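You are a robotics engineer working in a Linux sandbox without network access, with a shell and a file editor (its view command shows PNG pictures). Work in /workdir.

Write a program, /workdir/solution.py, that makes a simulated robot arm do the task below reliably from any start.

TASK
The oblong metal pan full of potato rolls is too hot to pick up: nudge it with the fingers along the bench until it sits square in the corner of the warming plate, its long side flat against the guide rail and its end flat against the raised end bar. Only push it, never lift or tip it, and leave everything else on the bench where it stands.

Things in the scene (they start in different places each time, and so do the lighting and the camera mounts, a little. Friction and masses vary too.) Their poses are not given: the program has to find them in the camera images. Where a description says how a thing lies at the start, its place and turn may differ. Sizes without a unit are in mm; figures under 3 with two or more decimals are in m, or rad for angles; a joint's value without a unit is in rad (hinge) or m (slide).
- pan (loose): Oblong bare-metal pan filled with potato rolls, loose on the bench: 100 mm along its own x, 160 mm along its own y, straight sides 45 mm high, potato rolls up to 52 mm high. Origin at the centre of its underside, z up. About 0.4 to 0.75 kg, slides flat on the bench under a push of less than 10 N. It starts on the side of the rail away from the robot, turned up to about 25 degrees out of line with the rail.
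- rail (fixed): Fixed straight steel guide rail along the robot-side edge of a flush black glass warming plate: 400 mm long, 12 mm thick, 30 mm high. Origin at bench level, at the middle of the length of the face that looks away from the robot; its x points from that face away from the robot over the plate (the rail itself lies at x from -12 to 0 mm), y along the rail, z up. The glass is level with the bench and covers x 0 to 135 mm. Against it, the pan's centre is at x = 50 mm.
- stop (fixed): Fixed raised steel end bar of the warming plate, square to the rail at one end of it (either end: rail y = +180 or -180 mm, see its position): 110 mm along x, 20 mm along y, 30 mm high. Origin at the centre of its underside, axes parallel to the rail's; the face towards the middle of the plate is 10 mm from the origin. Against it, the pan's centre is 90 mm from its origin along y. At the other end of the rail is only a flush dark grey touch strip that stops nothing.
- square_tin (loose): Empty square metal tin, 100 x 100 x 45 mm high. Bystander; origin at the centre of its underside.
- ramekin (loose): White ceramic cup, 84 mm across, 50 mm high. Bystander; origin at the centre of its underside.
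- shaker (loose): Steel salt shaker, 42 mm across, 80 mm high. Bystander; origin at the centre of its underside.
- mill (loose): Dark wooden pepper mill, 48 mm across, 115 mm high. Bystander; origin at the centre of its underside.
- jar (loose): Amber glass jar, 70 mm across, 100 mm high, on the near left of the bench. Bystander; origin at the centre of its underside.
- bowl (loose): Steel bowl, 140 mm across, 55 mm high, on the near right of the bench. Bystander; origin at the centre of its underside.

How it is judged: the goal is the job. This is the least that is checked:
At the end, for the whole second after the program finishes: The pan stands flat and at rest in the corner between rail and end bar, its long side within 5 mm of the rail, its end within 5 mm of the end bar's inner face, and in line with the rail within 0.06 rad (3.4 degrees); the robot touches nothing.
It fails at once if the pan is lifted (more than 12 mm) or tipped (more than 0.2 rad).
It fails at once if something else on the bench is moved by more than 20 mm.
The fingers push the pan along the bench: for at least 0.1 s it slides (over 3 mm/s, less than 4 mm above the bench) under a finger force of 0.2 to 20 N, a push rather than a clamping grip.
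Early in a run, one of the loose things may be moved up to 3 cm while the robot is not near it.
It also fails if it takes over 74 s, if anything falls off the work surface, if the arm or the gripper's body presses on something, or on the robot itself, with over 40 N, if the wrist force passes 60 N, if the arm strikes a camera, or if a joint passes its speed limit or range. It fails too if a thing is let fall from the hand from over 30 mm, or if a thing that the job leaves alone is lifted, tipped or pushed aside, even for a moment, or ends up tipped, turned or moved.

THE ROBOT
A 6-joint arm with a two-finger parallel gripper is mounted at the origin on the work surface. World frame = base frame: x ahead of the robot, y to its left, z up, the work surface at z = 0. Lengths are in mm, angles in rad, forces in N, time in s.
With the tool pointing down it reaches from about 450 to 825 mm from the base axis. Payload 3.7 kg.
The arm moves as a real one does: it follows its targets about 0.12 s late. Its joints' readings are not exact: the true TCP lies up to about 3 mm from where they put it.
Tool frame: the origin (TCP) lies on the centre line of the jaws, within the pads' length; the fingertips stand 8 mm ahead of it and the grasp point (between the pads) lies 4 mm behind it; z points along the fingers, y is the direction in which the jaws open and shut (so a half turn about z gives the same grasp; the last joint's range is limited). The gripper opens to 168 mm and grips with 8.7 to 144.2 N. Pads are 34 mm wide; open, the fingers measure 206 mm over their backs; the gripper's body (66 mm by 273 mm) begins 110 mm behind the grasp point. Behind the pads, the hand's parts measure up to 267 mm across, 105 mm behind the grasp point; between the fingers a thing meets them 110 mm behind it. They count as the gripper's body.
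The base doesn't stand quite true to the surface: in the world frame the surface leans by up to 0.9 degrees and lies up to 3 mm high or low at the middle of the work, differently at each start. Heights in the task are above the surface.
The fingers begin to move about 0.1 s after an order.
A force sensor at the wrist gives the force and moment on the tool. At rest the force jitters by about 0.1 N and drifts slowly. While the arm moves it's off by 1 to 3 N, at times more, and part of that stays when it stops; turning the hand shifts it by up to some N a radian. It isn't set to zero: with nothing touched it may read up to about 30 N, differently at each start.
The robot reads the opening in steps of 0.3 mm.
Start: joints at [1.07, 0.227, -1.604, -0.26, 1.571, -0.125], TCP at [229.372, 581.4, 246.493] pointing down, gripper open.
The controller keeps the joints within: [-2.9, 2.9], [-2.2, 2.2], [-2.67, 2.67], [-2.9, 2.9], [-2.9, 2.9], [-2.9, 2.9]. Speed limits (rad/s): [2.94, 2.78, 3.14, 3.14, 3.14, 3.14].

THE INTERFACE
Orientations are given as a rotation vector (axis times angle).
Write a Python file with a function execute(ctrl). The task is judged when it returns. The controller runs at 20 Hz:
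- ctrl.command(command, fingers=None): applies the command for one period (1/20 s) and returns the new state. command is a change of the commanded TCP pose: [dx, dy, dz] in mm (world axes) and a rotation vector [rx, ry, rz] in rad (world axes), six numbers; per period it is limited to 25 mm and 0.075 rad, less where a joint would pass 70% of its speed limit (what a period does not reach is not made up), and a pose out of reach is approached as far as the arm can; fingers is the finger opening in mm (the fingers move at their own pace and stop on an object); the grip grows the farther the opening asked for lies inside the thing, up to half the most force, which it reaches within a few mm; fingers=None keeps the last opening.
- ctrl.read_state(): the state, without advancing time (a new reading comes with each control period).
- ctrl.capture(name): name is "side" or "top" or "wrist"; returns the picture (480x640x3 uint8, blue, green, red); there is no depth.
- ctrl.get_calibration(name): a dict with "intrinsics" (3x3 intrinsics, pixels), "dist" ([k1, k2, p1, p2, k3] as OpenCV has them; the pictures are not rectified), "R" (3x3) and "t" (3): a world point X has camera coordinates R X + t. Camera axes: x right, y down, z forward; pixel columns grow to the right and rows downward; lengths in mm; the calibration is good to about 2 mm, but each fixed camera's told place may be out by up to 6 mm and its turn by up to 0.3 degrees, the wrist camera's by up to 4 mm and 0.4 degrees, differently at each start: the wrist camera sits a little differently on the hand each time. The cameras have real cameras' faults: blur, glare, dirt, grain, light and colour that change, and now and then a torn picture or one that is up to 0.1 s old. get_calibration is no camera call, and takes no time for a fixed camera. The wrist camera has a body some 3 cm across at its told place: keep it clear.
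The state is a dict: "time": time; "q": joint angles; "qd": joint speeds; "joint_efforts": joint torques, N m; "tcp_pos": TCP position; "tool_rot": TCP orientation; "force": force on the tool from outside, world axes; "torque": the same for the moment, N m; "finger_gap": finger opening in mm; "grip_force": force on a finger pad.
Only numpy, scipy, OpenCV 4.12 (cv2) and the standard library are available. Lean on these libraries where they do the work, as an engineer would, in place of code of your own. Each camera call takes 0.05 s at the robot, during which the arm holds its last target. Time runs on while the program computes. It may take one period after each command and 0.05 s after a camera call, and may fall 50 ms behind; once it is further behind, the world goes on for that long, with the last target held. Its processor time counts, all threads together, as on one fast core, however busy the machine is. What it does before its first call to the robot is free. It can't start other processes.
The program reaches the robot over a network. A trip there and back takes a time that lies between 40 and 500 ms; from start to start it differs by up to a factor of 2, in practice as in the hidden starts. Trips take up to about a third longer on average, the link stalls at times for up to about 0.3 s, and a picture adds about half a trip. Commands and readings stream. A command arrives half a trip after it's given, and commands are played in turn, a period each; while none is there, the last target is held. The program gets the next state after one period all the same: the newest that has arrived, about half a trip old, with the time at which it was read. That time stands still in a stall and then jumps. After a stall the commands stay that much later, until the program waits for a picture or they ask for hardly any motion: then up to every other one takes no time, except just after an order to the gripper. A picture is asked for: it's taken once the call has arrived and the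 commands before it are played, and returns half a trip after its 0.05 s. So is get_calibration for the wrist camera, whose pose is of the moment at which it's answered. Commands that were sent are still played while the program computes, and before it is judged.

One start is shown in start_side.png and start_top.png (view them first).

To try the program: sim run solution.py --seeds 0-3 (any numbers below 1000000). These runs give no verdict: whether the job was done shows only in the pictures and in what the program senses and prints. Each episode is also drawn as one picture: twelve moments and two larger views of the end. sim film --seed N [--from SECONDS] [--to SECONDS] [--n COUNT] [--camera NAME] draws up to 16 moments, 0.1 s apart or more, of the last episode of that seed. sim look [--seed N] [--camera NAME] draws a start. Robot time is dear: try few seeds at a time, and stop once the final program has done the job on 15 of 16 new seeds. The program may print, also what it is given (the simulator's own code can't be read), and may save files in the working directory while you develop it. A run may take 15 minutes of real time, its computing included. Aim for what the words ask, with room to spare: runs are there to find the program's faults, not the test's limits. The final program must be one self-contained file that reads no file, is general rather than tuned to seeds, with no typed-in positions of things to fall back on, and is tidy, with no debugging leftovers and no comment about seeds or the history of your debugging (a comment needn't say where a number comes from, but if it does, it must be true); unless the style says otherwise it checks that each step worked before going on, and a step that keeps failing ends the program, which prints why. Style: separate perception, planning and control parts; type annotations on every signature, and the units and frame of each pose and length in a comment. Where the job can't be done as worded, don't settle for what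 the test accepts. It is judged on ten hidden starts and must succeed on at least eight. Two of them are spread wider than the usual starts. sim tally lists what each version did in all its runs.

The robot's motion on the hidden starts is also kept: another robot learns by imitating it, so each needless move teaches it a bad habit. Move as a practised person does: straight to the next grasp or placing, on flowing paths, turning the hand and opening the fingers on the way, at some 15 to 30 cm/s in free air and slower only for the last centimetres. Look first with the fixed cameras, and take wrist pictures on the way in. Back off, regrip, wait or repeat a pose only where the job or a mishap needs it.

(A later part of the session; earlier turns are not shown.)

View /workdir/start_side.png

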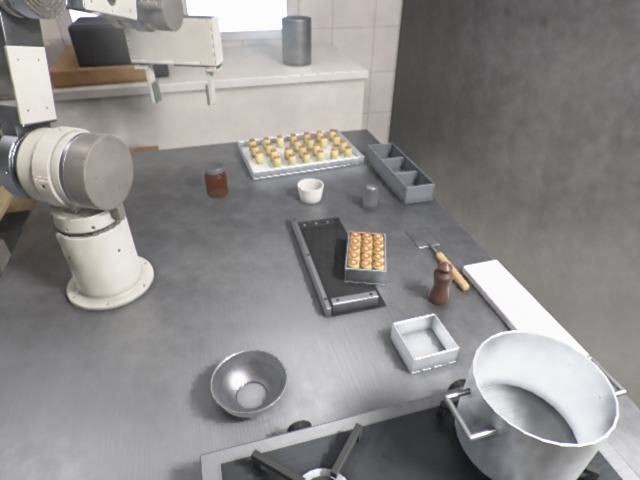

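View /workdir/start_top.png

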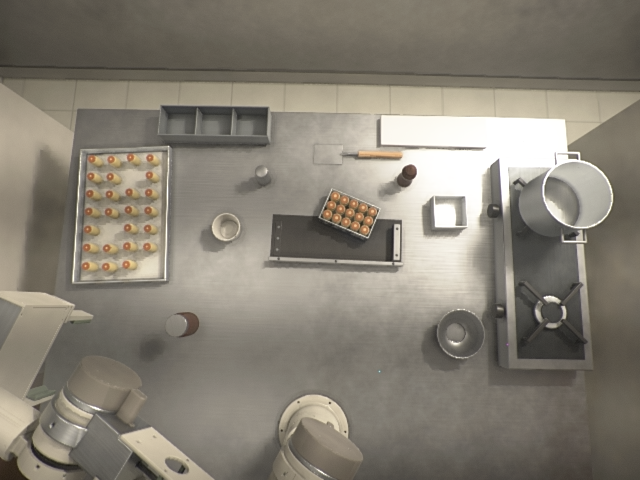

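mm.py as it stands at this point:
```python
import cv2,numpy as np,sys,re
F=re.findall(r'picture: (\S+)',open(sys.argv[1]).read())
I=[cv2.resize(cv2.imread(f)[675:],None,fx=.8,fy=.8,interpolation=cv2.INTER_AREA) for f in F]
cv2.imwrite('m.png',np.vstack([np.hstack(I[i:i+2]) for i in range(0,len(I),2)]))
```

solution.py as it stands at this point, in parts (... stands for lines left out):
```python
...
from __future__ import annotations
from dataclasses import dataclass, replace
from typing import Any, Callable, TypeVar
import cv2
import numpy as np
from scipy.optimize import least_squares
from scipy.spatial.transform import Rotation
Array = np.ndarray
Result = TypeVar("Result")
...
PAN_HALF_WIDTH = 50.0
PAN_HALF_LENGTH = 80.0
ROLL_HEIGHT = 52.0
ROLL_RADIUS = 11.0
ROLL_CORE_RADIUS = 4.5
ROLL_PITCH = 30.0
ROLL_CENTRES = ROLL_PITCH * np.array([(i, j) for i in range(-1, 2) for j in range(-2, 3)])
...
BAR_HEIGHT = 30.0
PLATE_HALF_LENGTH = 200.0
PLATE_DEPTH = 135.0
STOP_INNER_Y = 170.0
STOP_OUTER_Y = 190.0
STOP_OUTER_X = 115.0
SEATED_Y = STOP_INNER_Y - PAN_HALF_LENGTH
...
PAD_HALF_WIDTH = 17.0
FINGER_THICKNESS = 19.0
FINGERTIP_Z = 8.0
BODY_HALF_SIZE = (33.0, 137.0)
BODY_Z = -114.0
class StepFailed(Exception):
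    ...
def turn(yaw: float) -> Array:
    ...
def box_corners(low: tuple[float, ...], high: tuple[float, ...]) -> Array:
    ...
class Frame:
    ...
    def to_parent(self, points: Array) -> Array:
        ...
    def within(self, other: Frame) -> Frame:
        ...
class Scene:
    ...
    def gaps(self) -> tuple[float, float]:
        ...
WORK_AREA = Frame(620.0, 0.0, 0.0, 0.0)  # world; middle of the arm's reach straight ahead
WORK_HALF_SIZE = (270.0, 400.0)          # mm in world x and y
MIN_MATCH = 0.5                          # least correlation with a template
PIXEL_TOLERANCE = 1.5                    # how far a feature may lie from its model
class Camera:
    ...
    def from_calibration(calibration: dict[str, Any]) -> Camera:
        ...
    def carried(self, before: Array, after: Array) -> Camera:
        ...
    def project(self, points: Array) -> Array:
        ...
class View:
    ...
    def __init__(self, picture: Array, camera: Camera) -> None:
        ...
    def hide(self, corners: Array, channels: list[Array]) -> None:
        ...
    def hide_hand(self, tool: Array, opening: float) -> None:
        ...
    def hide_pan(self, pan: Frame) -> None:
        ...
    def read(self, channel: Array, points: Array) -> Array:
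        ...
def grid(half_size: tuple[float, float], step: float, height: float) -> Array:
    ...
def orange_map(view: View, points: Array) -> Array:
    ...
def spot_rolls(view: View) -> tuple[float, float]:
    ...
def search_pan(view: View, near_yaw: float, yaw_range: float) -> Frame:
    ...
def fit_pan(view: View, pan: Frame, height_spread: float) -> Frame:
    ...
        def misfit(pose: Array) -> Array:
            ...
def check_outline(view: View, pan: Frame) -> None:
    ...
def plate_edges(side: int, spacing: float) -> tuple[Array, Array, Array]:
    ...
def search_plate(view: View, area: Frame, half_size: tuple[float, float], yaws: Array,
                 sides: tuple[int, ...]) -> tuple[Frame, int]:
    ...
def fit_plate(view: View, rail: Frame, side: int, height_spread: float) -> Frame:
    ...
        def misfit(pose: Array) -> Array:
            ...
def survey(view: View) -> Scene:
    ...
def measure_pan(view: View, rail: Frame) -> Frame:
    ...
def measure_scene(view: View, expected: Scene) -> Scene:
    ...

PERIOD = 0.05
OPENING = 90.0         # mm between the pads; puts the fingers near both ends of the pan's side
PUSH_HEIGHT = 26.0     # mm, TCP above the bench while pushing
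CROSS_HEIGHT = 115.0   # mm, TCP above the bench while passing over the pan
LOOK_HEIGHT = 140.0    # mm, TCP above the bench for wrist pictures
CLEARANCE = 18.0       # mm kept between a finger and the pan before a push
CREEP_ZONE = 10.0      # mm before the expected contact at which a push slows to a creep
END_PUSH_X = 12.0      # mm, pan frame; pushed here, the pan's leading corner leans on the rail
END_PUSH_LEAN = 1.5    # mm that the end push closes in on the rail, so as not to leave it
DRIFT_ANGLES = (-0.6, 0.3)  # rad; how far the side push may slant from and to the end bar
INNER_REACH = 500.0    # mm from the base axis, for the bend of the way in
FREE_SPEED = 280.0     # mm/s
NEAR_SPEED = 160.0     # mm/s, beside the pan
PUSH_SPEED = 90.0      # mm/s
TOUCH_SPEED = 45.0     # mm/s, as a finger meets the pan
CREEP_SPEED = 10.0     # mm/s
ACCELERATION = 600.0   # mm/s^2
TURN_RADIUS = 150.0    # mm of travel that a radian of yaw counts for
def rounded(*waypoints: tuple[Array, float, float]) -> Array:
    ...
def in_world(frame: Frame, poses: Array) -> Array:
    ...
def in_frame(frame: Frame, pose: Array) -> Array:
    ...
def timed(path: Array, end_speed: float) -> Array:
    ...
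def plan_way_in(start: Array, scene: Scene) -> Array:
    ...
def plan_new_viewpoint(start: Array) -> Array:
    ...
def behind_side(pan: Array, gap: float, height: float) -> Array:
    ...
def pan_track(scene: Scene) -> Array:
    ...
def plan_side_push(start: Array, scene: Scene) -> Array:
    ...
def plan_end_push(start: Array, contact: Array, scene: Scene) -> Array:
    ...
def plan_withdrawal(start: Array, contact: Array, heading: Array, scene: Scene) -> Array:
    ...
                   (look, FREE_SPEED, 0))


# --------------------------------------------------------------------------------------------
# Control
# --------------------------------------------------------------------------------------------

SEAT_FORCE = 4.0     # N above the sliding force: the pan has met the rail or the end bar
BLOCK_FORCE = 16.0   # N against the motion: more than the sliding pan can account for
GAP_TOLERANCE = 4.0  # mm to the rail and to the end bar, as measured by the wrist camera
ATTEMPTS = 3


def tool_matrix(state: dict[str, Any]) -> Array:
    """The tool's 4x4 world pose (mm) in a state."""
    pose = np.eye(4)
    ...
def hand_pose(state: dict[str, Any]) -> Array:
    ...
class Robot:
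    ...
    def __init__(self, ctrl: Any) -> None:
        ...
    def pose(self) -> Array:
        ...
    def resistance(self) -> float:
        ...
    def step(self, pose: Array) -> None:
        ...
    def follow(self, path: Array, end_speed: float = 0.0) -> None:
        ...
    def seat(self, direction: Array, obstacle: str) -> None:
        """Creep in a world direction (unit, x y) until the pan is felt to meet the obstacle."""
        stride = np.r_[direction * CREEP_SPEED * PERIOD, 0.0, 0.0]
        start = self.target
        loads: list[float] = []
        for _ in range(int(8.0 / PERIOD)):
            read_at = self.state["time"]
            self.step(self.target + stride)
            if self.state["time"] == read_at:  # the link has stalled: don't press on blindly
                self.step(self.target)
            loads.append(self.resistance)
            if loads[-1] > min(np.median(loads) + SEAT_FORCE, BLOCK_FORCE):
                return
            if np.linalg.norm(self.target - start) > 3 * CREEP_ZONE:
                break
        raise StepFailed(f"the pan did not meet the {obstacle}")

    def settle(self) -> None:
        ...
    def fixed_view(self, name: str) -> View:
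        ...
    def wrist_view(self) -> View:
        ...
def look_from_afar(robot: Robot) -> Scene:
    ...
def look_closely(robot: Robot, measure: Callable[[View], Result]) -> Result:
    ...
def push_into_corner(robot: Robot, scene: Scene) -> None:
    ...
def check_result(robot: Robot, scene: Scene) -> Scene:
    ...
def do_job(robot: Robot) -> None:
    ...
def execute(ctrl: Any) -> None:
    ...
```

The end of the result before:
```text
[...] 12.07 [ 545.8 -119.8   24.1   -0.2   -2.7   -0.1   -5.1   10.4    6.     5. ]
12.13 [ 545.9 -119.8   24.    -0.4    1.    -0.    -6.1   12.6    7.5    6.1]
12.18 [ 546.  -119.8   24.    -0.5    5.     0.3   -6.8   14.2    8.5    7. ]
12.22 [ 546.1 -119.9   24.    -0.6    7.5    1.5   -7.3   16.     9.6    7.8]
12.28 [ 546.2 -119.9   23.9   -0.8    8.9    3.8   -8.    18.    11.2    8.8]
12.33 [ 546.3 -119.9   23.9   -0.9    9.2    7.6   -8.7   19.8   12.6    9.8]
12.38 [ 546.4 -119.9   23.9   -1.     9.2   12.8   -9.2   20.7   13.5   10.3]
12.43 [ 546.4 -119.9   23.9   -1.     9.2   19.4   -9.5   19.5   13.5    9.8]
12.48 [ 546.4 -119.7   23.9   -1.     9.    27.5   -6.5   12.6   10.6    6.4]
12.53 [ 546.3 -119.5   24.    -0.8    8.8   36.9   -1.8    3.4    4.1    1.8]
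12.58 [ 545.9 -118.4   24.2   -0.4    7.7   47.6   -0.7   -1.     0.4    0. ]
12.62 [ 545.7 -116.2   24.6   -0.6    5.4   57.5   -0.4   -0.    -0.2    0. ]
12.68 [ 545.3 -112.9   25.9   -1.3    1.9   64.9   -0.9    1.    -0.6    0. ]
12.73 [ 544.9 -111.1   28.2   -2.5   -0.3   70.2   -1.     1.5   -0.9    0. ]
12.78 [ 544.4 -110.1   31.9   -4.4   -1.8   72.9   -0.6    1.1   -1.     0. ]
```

```bash
cd /workdir; python3 - <<'E'
s=open('solution.py').read()
s=s.replace('''        """Creep in a world direction (unit, x y) until the pan is felt to meet the obstacle."""
''','''        """Creep in a world direction (unit, x y) until the pan is felt to meet the obstacle.

        What the target is ahead of the readings gets pressed into the contact before it is
        felt, so the later the readings come, the slower the creep.
        """
''')
s=s.replace('''            read_at = self.state["time"]
            self.step(self.target + stride)
''','''            read_at = self.state["time"]
            lead = max((self.target - self.pose)[:2] @ direction, CREEP_LEAD)
            self.step(self.target + stride * max((CREEP_LEAD / lead) ** 2, 0.45))
''')
s=s.replace('SEAT_FORCE = 4.0 ','SEAT_FORCE = 3.5 ').replace('CREEP_ZONE = 10.0','CREEP_ZONE = 9.0 ')
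s=s.replace('GAP_TOLERANCE = 4.0 ','CREEP_LEAD = 2.0     # mm that the target may be ahead of the readings at full creep speed\nGAP_TOLERANCE = 4.0 ')
s=s.replace('range(int(8.0 / PERIOD))','range(int(10.0 / PERIOD))')
open('solution.py','w').write(s)
E
sim run solution.py --seeds 101,103 | grep -v drawn;  sim run solution.py --seeds 200-207 | tee a.log | grep -vE 'drawn|printed'; python3 mm.py a.log
```

View /workdir/m.png

```text
seed 101: ran (16.57 s, 0.72 s of it while the program computed)
  peaks (forces smoothed over 0.04 s; joint_speed as a share of its limit): {'wrist_N': 15.28, 'joint_speed': 0.32}
  printed:
    The pan is 0.5 mm from the rail and 1.4 mm from the end bar, -0.006 rad out of line.
    Done: the pan sits in the corner.
seed 103: ran (17.67 s, 0.72 s of it while the program computed)
  peaks (forces smoothed over 0.04 s; joint_speed as a share of its limit): {'wrist_N': 15.71, 'joint_speed': 0.38}
  printed:
    The pan is -0.2 mm from the rail and 0.2 mm from the end bar, -0.001 rad out of line.
    Done: the pan sits in the corner.
2 run
seed 200: ran (15.58 s, 0.97 s of it while the program computed)
  peaks (forces smoothed over 0.04 s; joint_speed as a share of its limit): {'wrist_N': 10.61, 'joint_speed': 0.35}
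    The pan is -0.3 mm from the rail and 0.6 mm from the end bar, +0.001 rad out of line.
    Done: the pan sits in the corner.
seed 201: ran (17.22 s, 0.7 s of it while the program computed)
  peaks (forces smoothed over 0.04 s; joint_speed as a share of its limit): {'wrist_N': 15.46, 'joint_speed': 0.39}
    The pan is 0.1 mm from the rail and 0.9 mm from the end bar, +0.003 rad out of line.
    Done: the pan sits in the corner.
seed 202: ran (15.72 s, 0.86 s of it while the program computed)
  peaks (forces smoothed over 0.04 s; joint_speed as a share of its limit): {'wrist_N': 12.9, 'joint_speed': 0.33}
    The pan is 0.9 mm from the rail and -0.4 mm from the end bar, -0.001 rad out of line.
    Done: the pan sits in the corner.
seed 203: ran (16.52 s, 0.82 s of it while the program computed)
  peaks (forces smoothed over 0.04 s; joint_speed as a share of its limit): {'wrist_N': 12.94, 'joint_speed': 0.37}
    The pan is -0.3 mm from the rail and -0.8 mm from the end bar, +0.001 rad out of line.
    Done: the pan sits in the corner.
seed 204: ran (16.2 s, 0.64 s of it while the program computed)
  peaks (forces smoothed over 0.04 s; joint_speed as a share of its limit): {'wrist_N': 12.85, 'joint_speed': 0.36}
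    The pan is 0.5 mm from the rail and 1.3 mm from the end bar, -0.002 rad out of line.
    Done: the pan sits in the corner.
seed 205: ran (14.84 s, 0.66 s of it while the program computed)
  peaks (forces smoothed over 0.04 s; joint_speed as a share of its limit): {'wrist_N': 10.17, 'joint_speed': 0.35}
    The pan is -0.6 mm from the rail and 0.6 mm from the end bar, +0.002 rad out of line.
    Done: the pan sits in the corner.
seed 206: ran (16.78 s, 0.57 s of it while the program computed)
  peaks (forces smoothed over 0.04 s; joint_speed as a share of its limit): {'wrist_N': 13.76, 'joint_speed': 0.34}
    The pan is -0.2 mm from the rail and 0.1 mm from the end bar, +0.002 rad out of line.
    Done: the pan sits in the corner.
seed 207: ran (16.89 s, 0.68 s of it while the program computed)
  peaks (forces smoothed over 0.04 s; joint_speed as a share of its limit): {'wrist_N': 12.4, 'joint_speed': 0.34}
    The pan is 0.2 mm from the rail and -0.3 mm from the end bar, -0.004 rad out of line.
    Done: the pan sits in the corner.
8 run
```

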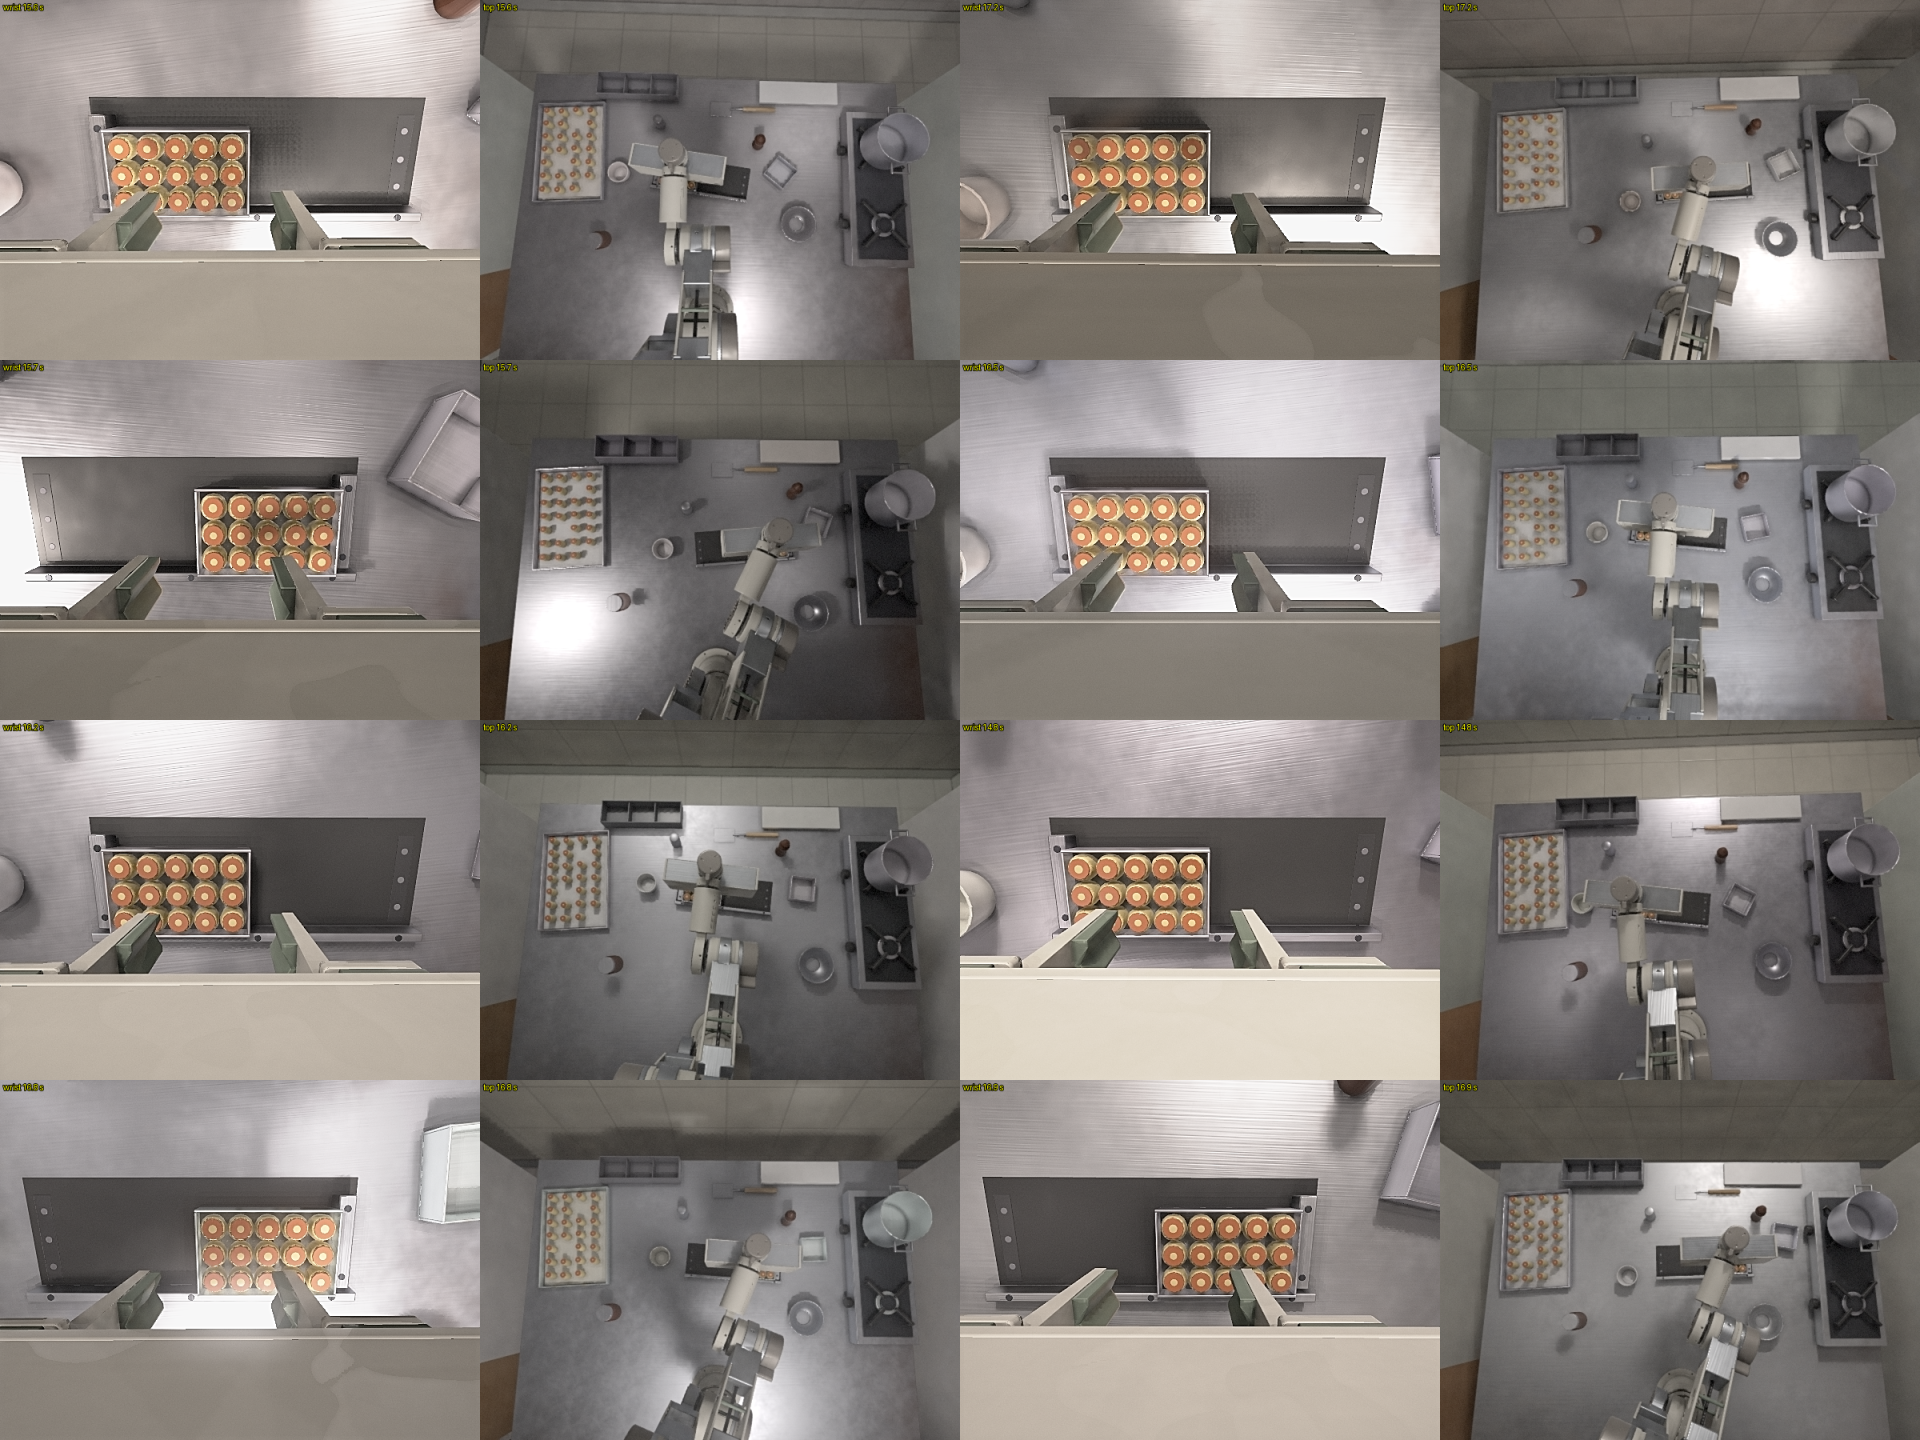

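```bash
cd /workdir; sim run solution.py --seeds 208-215 | tee b.log | grep -vE 'drawn|printed'; python3 mm.py b.log; cat a.log b.log > c.log; python3 - <<'E'
import cv2,numpy as np,re
O=[]
for f in re.findall(r'picture: (\S+)',open('c.log').read()):
    i=cv2.imread(f);a=cv2.cvtColor(i[0:225,0:300],6);b=cv2.cvtColor(i[450:675,900:1200],6)
    O.append(cv2.resize(np.dstack([b,b,a])[50:210,70:270],None,fx=2.4,fy=2.4,interpolation=cv2.INTER_CUBIC))
cv2.imwrite('w.png',np.vstack([np.hstack(O[i:i+4]) for i in range(0,16,4)]))
E
sim tally
```

View /workdir/m.png

View /workdir/w.png

```text
seed 208: ran (15.85 s, 0.7 s of it while the program computed)
  peaks (forces smoothed over 0.04 s; joint_speed as a share of its limit): {'wrist_N': 11.47, 'joint_speed': 0.34}
    The pan is 0.4 mm from the rail and -0.5 mm from the end bar, +0.000 rad out of line.
    Done: the pan sits in the corner.
seed 209: ran (17.77 s, 0.57 s of it while the program computed)
  peaks (forces smoothed over 0.04 s; joint_speed as a share of its limit): {'wrist_N': 14.72, 'joint_speed': 0.36}
    The pan is 1.0 mm from the rail and 0.4 mm from the end bar, +0.001 rad out of line.
    Done: the pan sits in the corner.
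seed 210: ran (15.72 s, 0.57 s of it while the program computed)
  peaks (forces smoothed over 0.04 s; joint_speed as a share of its limit): {'wrist_N': 12.28, 'joint_speed': 0.34}
    The pan is 0.3 mm from the rail and 0.5 mm from the end bar, -0.001 rad out of line.
    Done: the pan sits in the corner.
seed 211: ran (17.09 s, 0.49 s of it while the program computed)
  peaks (forces smoothed over 0.04 s; joint_speed as a share of its limit): {'wrist_N': 13.74, 'joint_speed': 0.38}
    The pan is 0.4 mm from the rail and 1.1 mm from the end bar, +0.001 rad out of line.
    Done: the pan sits in the corner.
seed 212: ran (14.87 s, 0.44 s of it while the program computed)
  peaks (forces smoothed over 0.04 s; joint_speed as a share of its limit): {'wrist_N': 12.42, 'joint_speed': 0.33}
    The pan is 0.2 mm from the rail and 0.2 mm from the end bar, -0.002 rad out of line.
    Done: the pan sits in the corner.
seed 213: ran (15.82 s, 0.42 s of it while the program computed)
  peaks (forces smoothed over 0.04 s; joint_speed as a share of its limit): {'wrist_N': 12.12, 'joint_speed': 0.38}
    The pan is -0.4 mm from the rail and 0.7 mm from the end bar, -0.001 rad out of line.
    Done: the pan sits in the corner.
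seed 214: ran (15.85 s, 0.46 s of it while the program computed)
  peaks (forces smoothed over 0.04 s; joint_speed as a share of its limit): {'wrist_N': 13.27, 'joint_speed': 0.33}
    The pan is 0.2 mm from the rail and -0.6 mm from the end bar, -0.001 rad out of line.
    Done: the pan sits in the corner.
seed 215: ran (14.77 s, 0.48 s of it while the program computed)
  peaks (forces smoothed over 0.04 s; joint_speed as a share of its limit): {'wrist_N': 10.08, 'joint_speed': 0.39}
    The pan is 0.9 mm from the rail and 0.1 mm from the end bar, +0.001 rad out of line.
    Done: the pan sits in the corner.
8 run
version 1, probe.py: 1 runs, on seeds 0; peak wrist force 1 N, highest fall 0 mm, largest shift of a thing to be left alone 0 mm
version 2, dev.py: 1 runs, on seeds 0; peak wrist force 10 N, highest fall 0 mm, largest shift of a thing to be left alone 0 mm
version 3, dev.py: 5 runs, on seeds 1-5; peak wrist force 15 N, highest fall 0 mm, largest shift of a thing to be left alone 0 mm
version 4, dev2.py: 1 runs, on seeds 35; peak wrist force 63 N, highest fall 0 mm, largest shift of a thing to be left alone 0 mm
version 5, dev.py: 4 runs, on seeds 6-9; peak wrist force 14 N, highest fall 0 mm, largest shift of a thing to be left alone 0 mm
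version 6, dev2.py: 1 runs, on seeds 35; peak wrist force 13 N, highest fall 0 mm, largest shift of a thing to be left alone 0 mm
version 7, solution.py: 8 runs, on seeds 100-107; peak wrist force 25 N, highest fall 0 mm, largest shift of a thing to be left alone 0 mm
version 8, dev.py: 2 runs, on seeds 101,103; peak wrist force 25 N, highest fall 0 mm, largest shift of a thing to be left alone 0 mm
version 9, solution.py as it stands: 18 runs, on seeds 101,103,200-215; peak wrist force 16 N, highest fall 0 mm, largest shift of a thing to be left alone 0 mm
```

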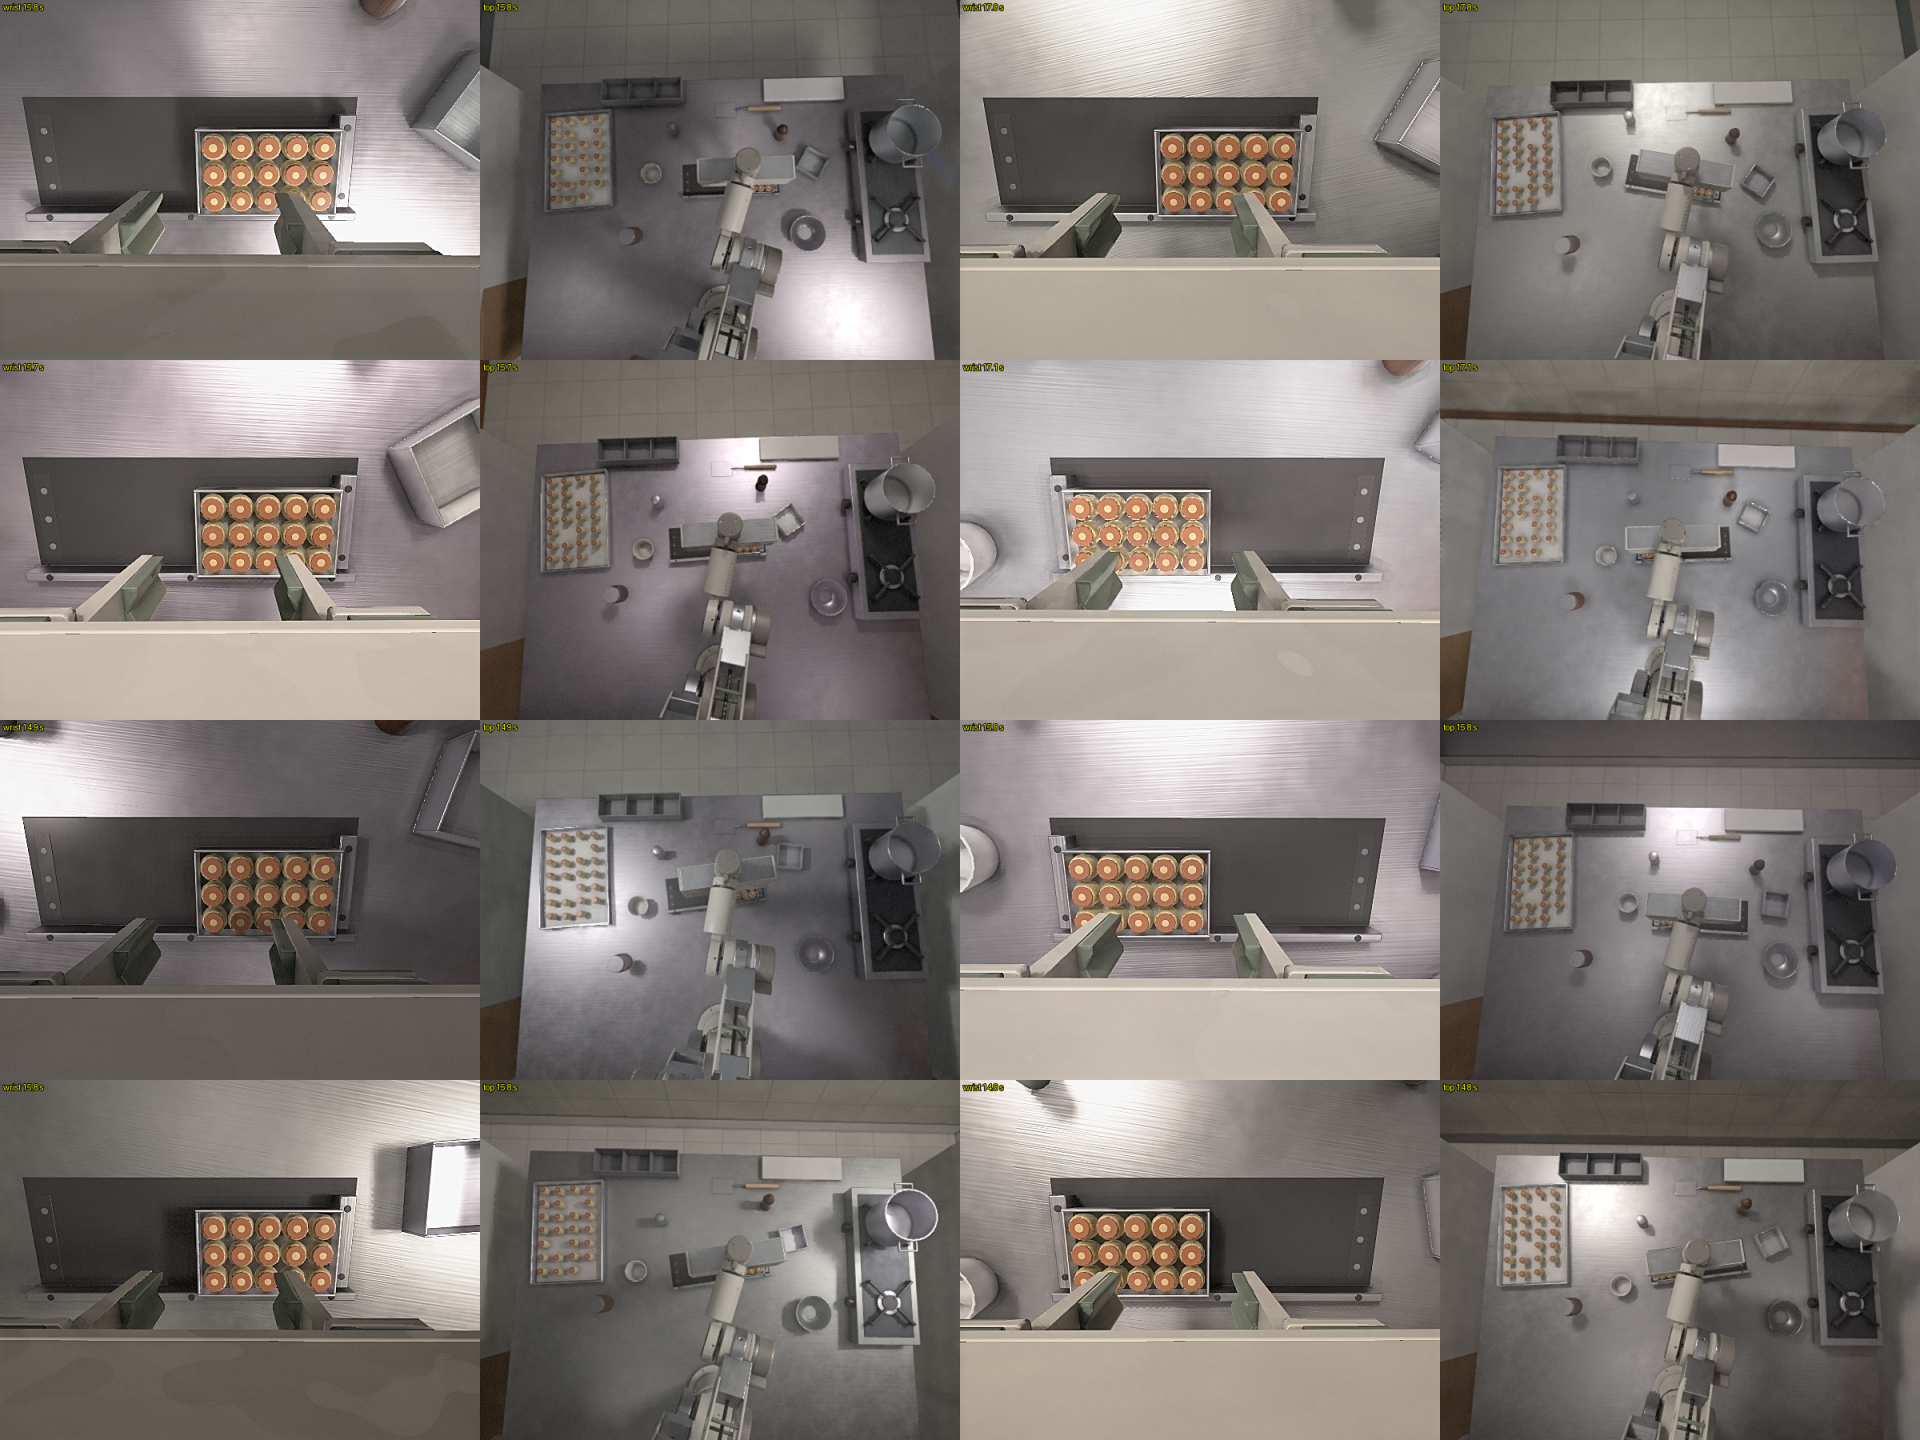

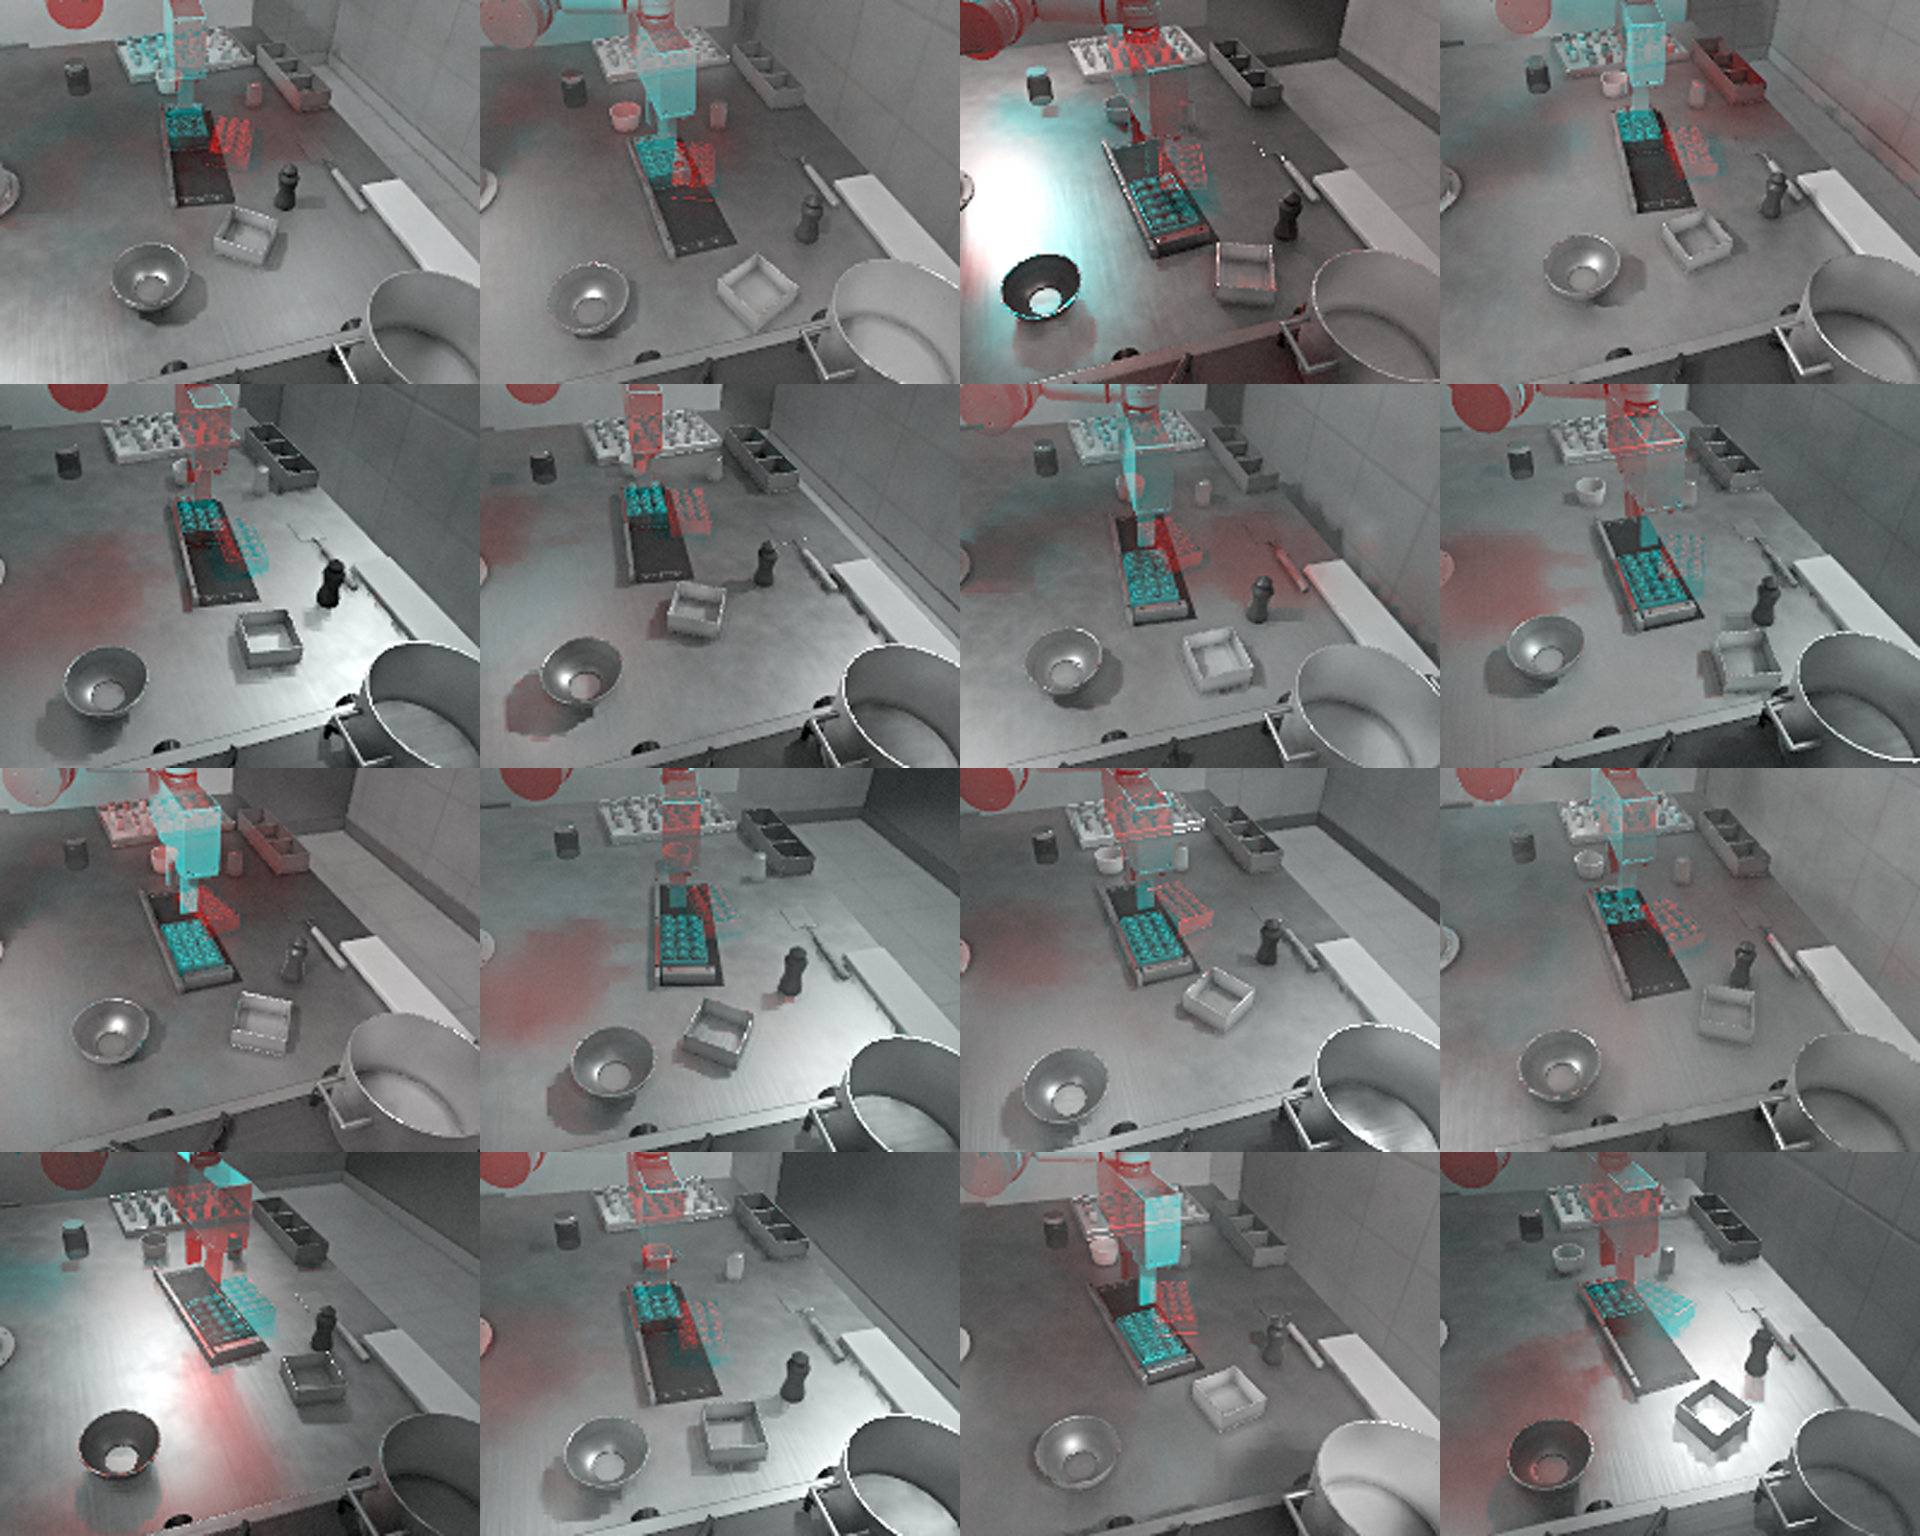

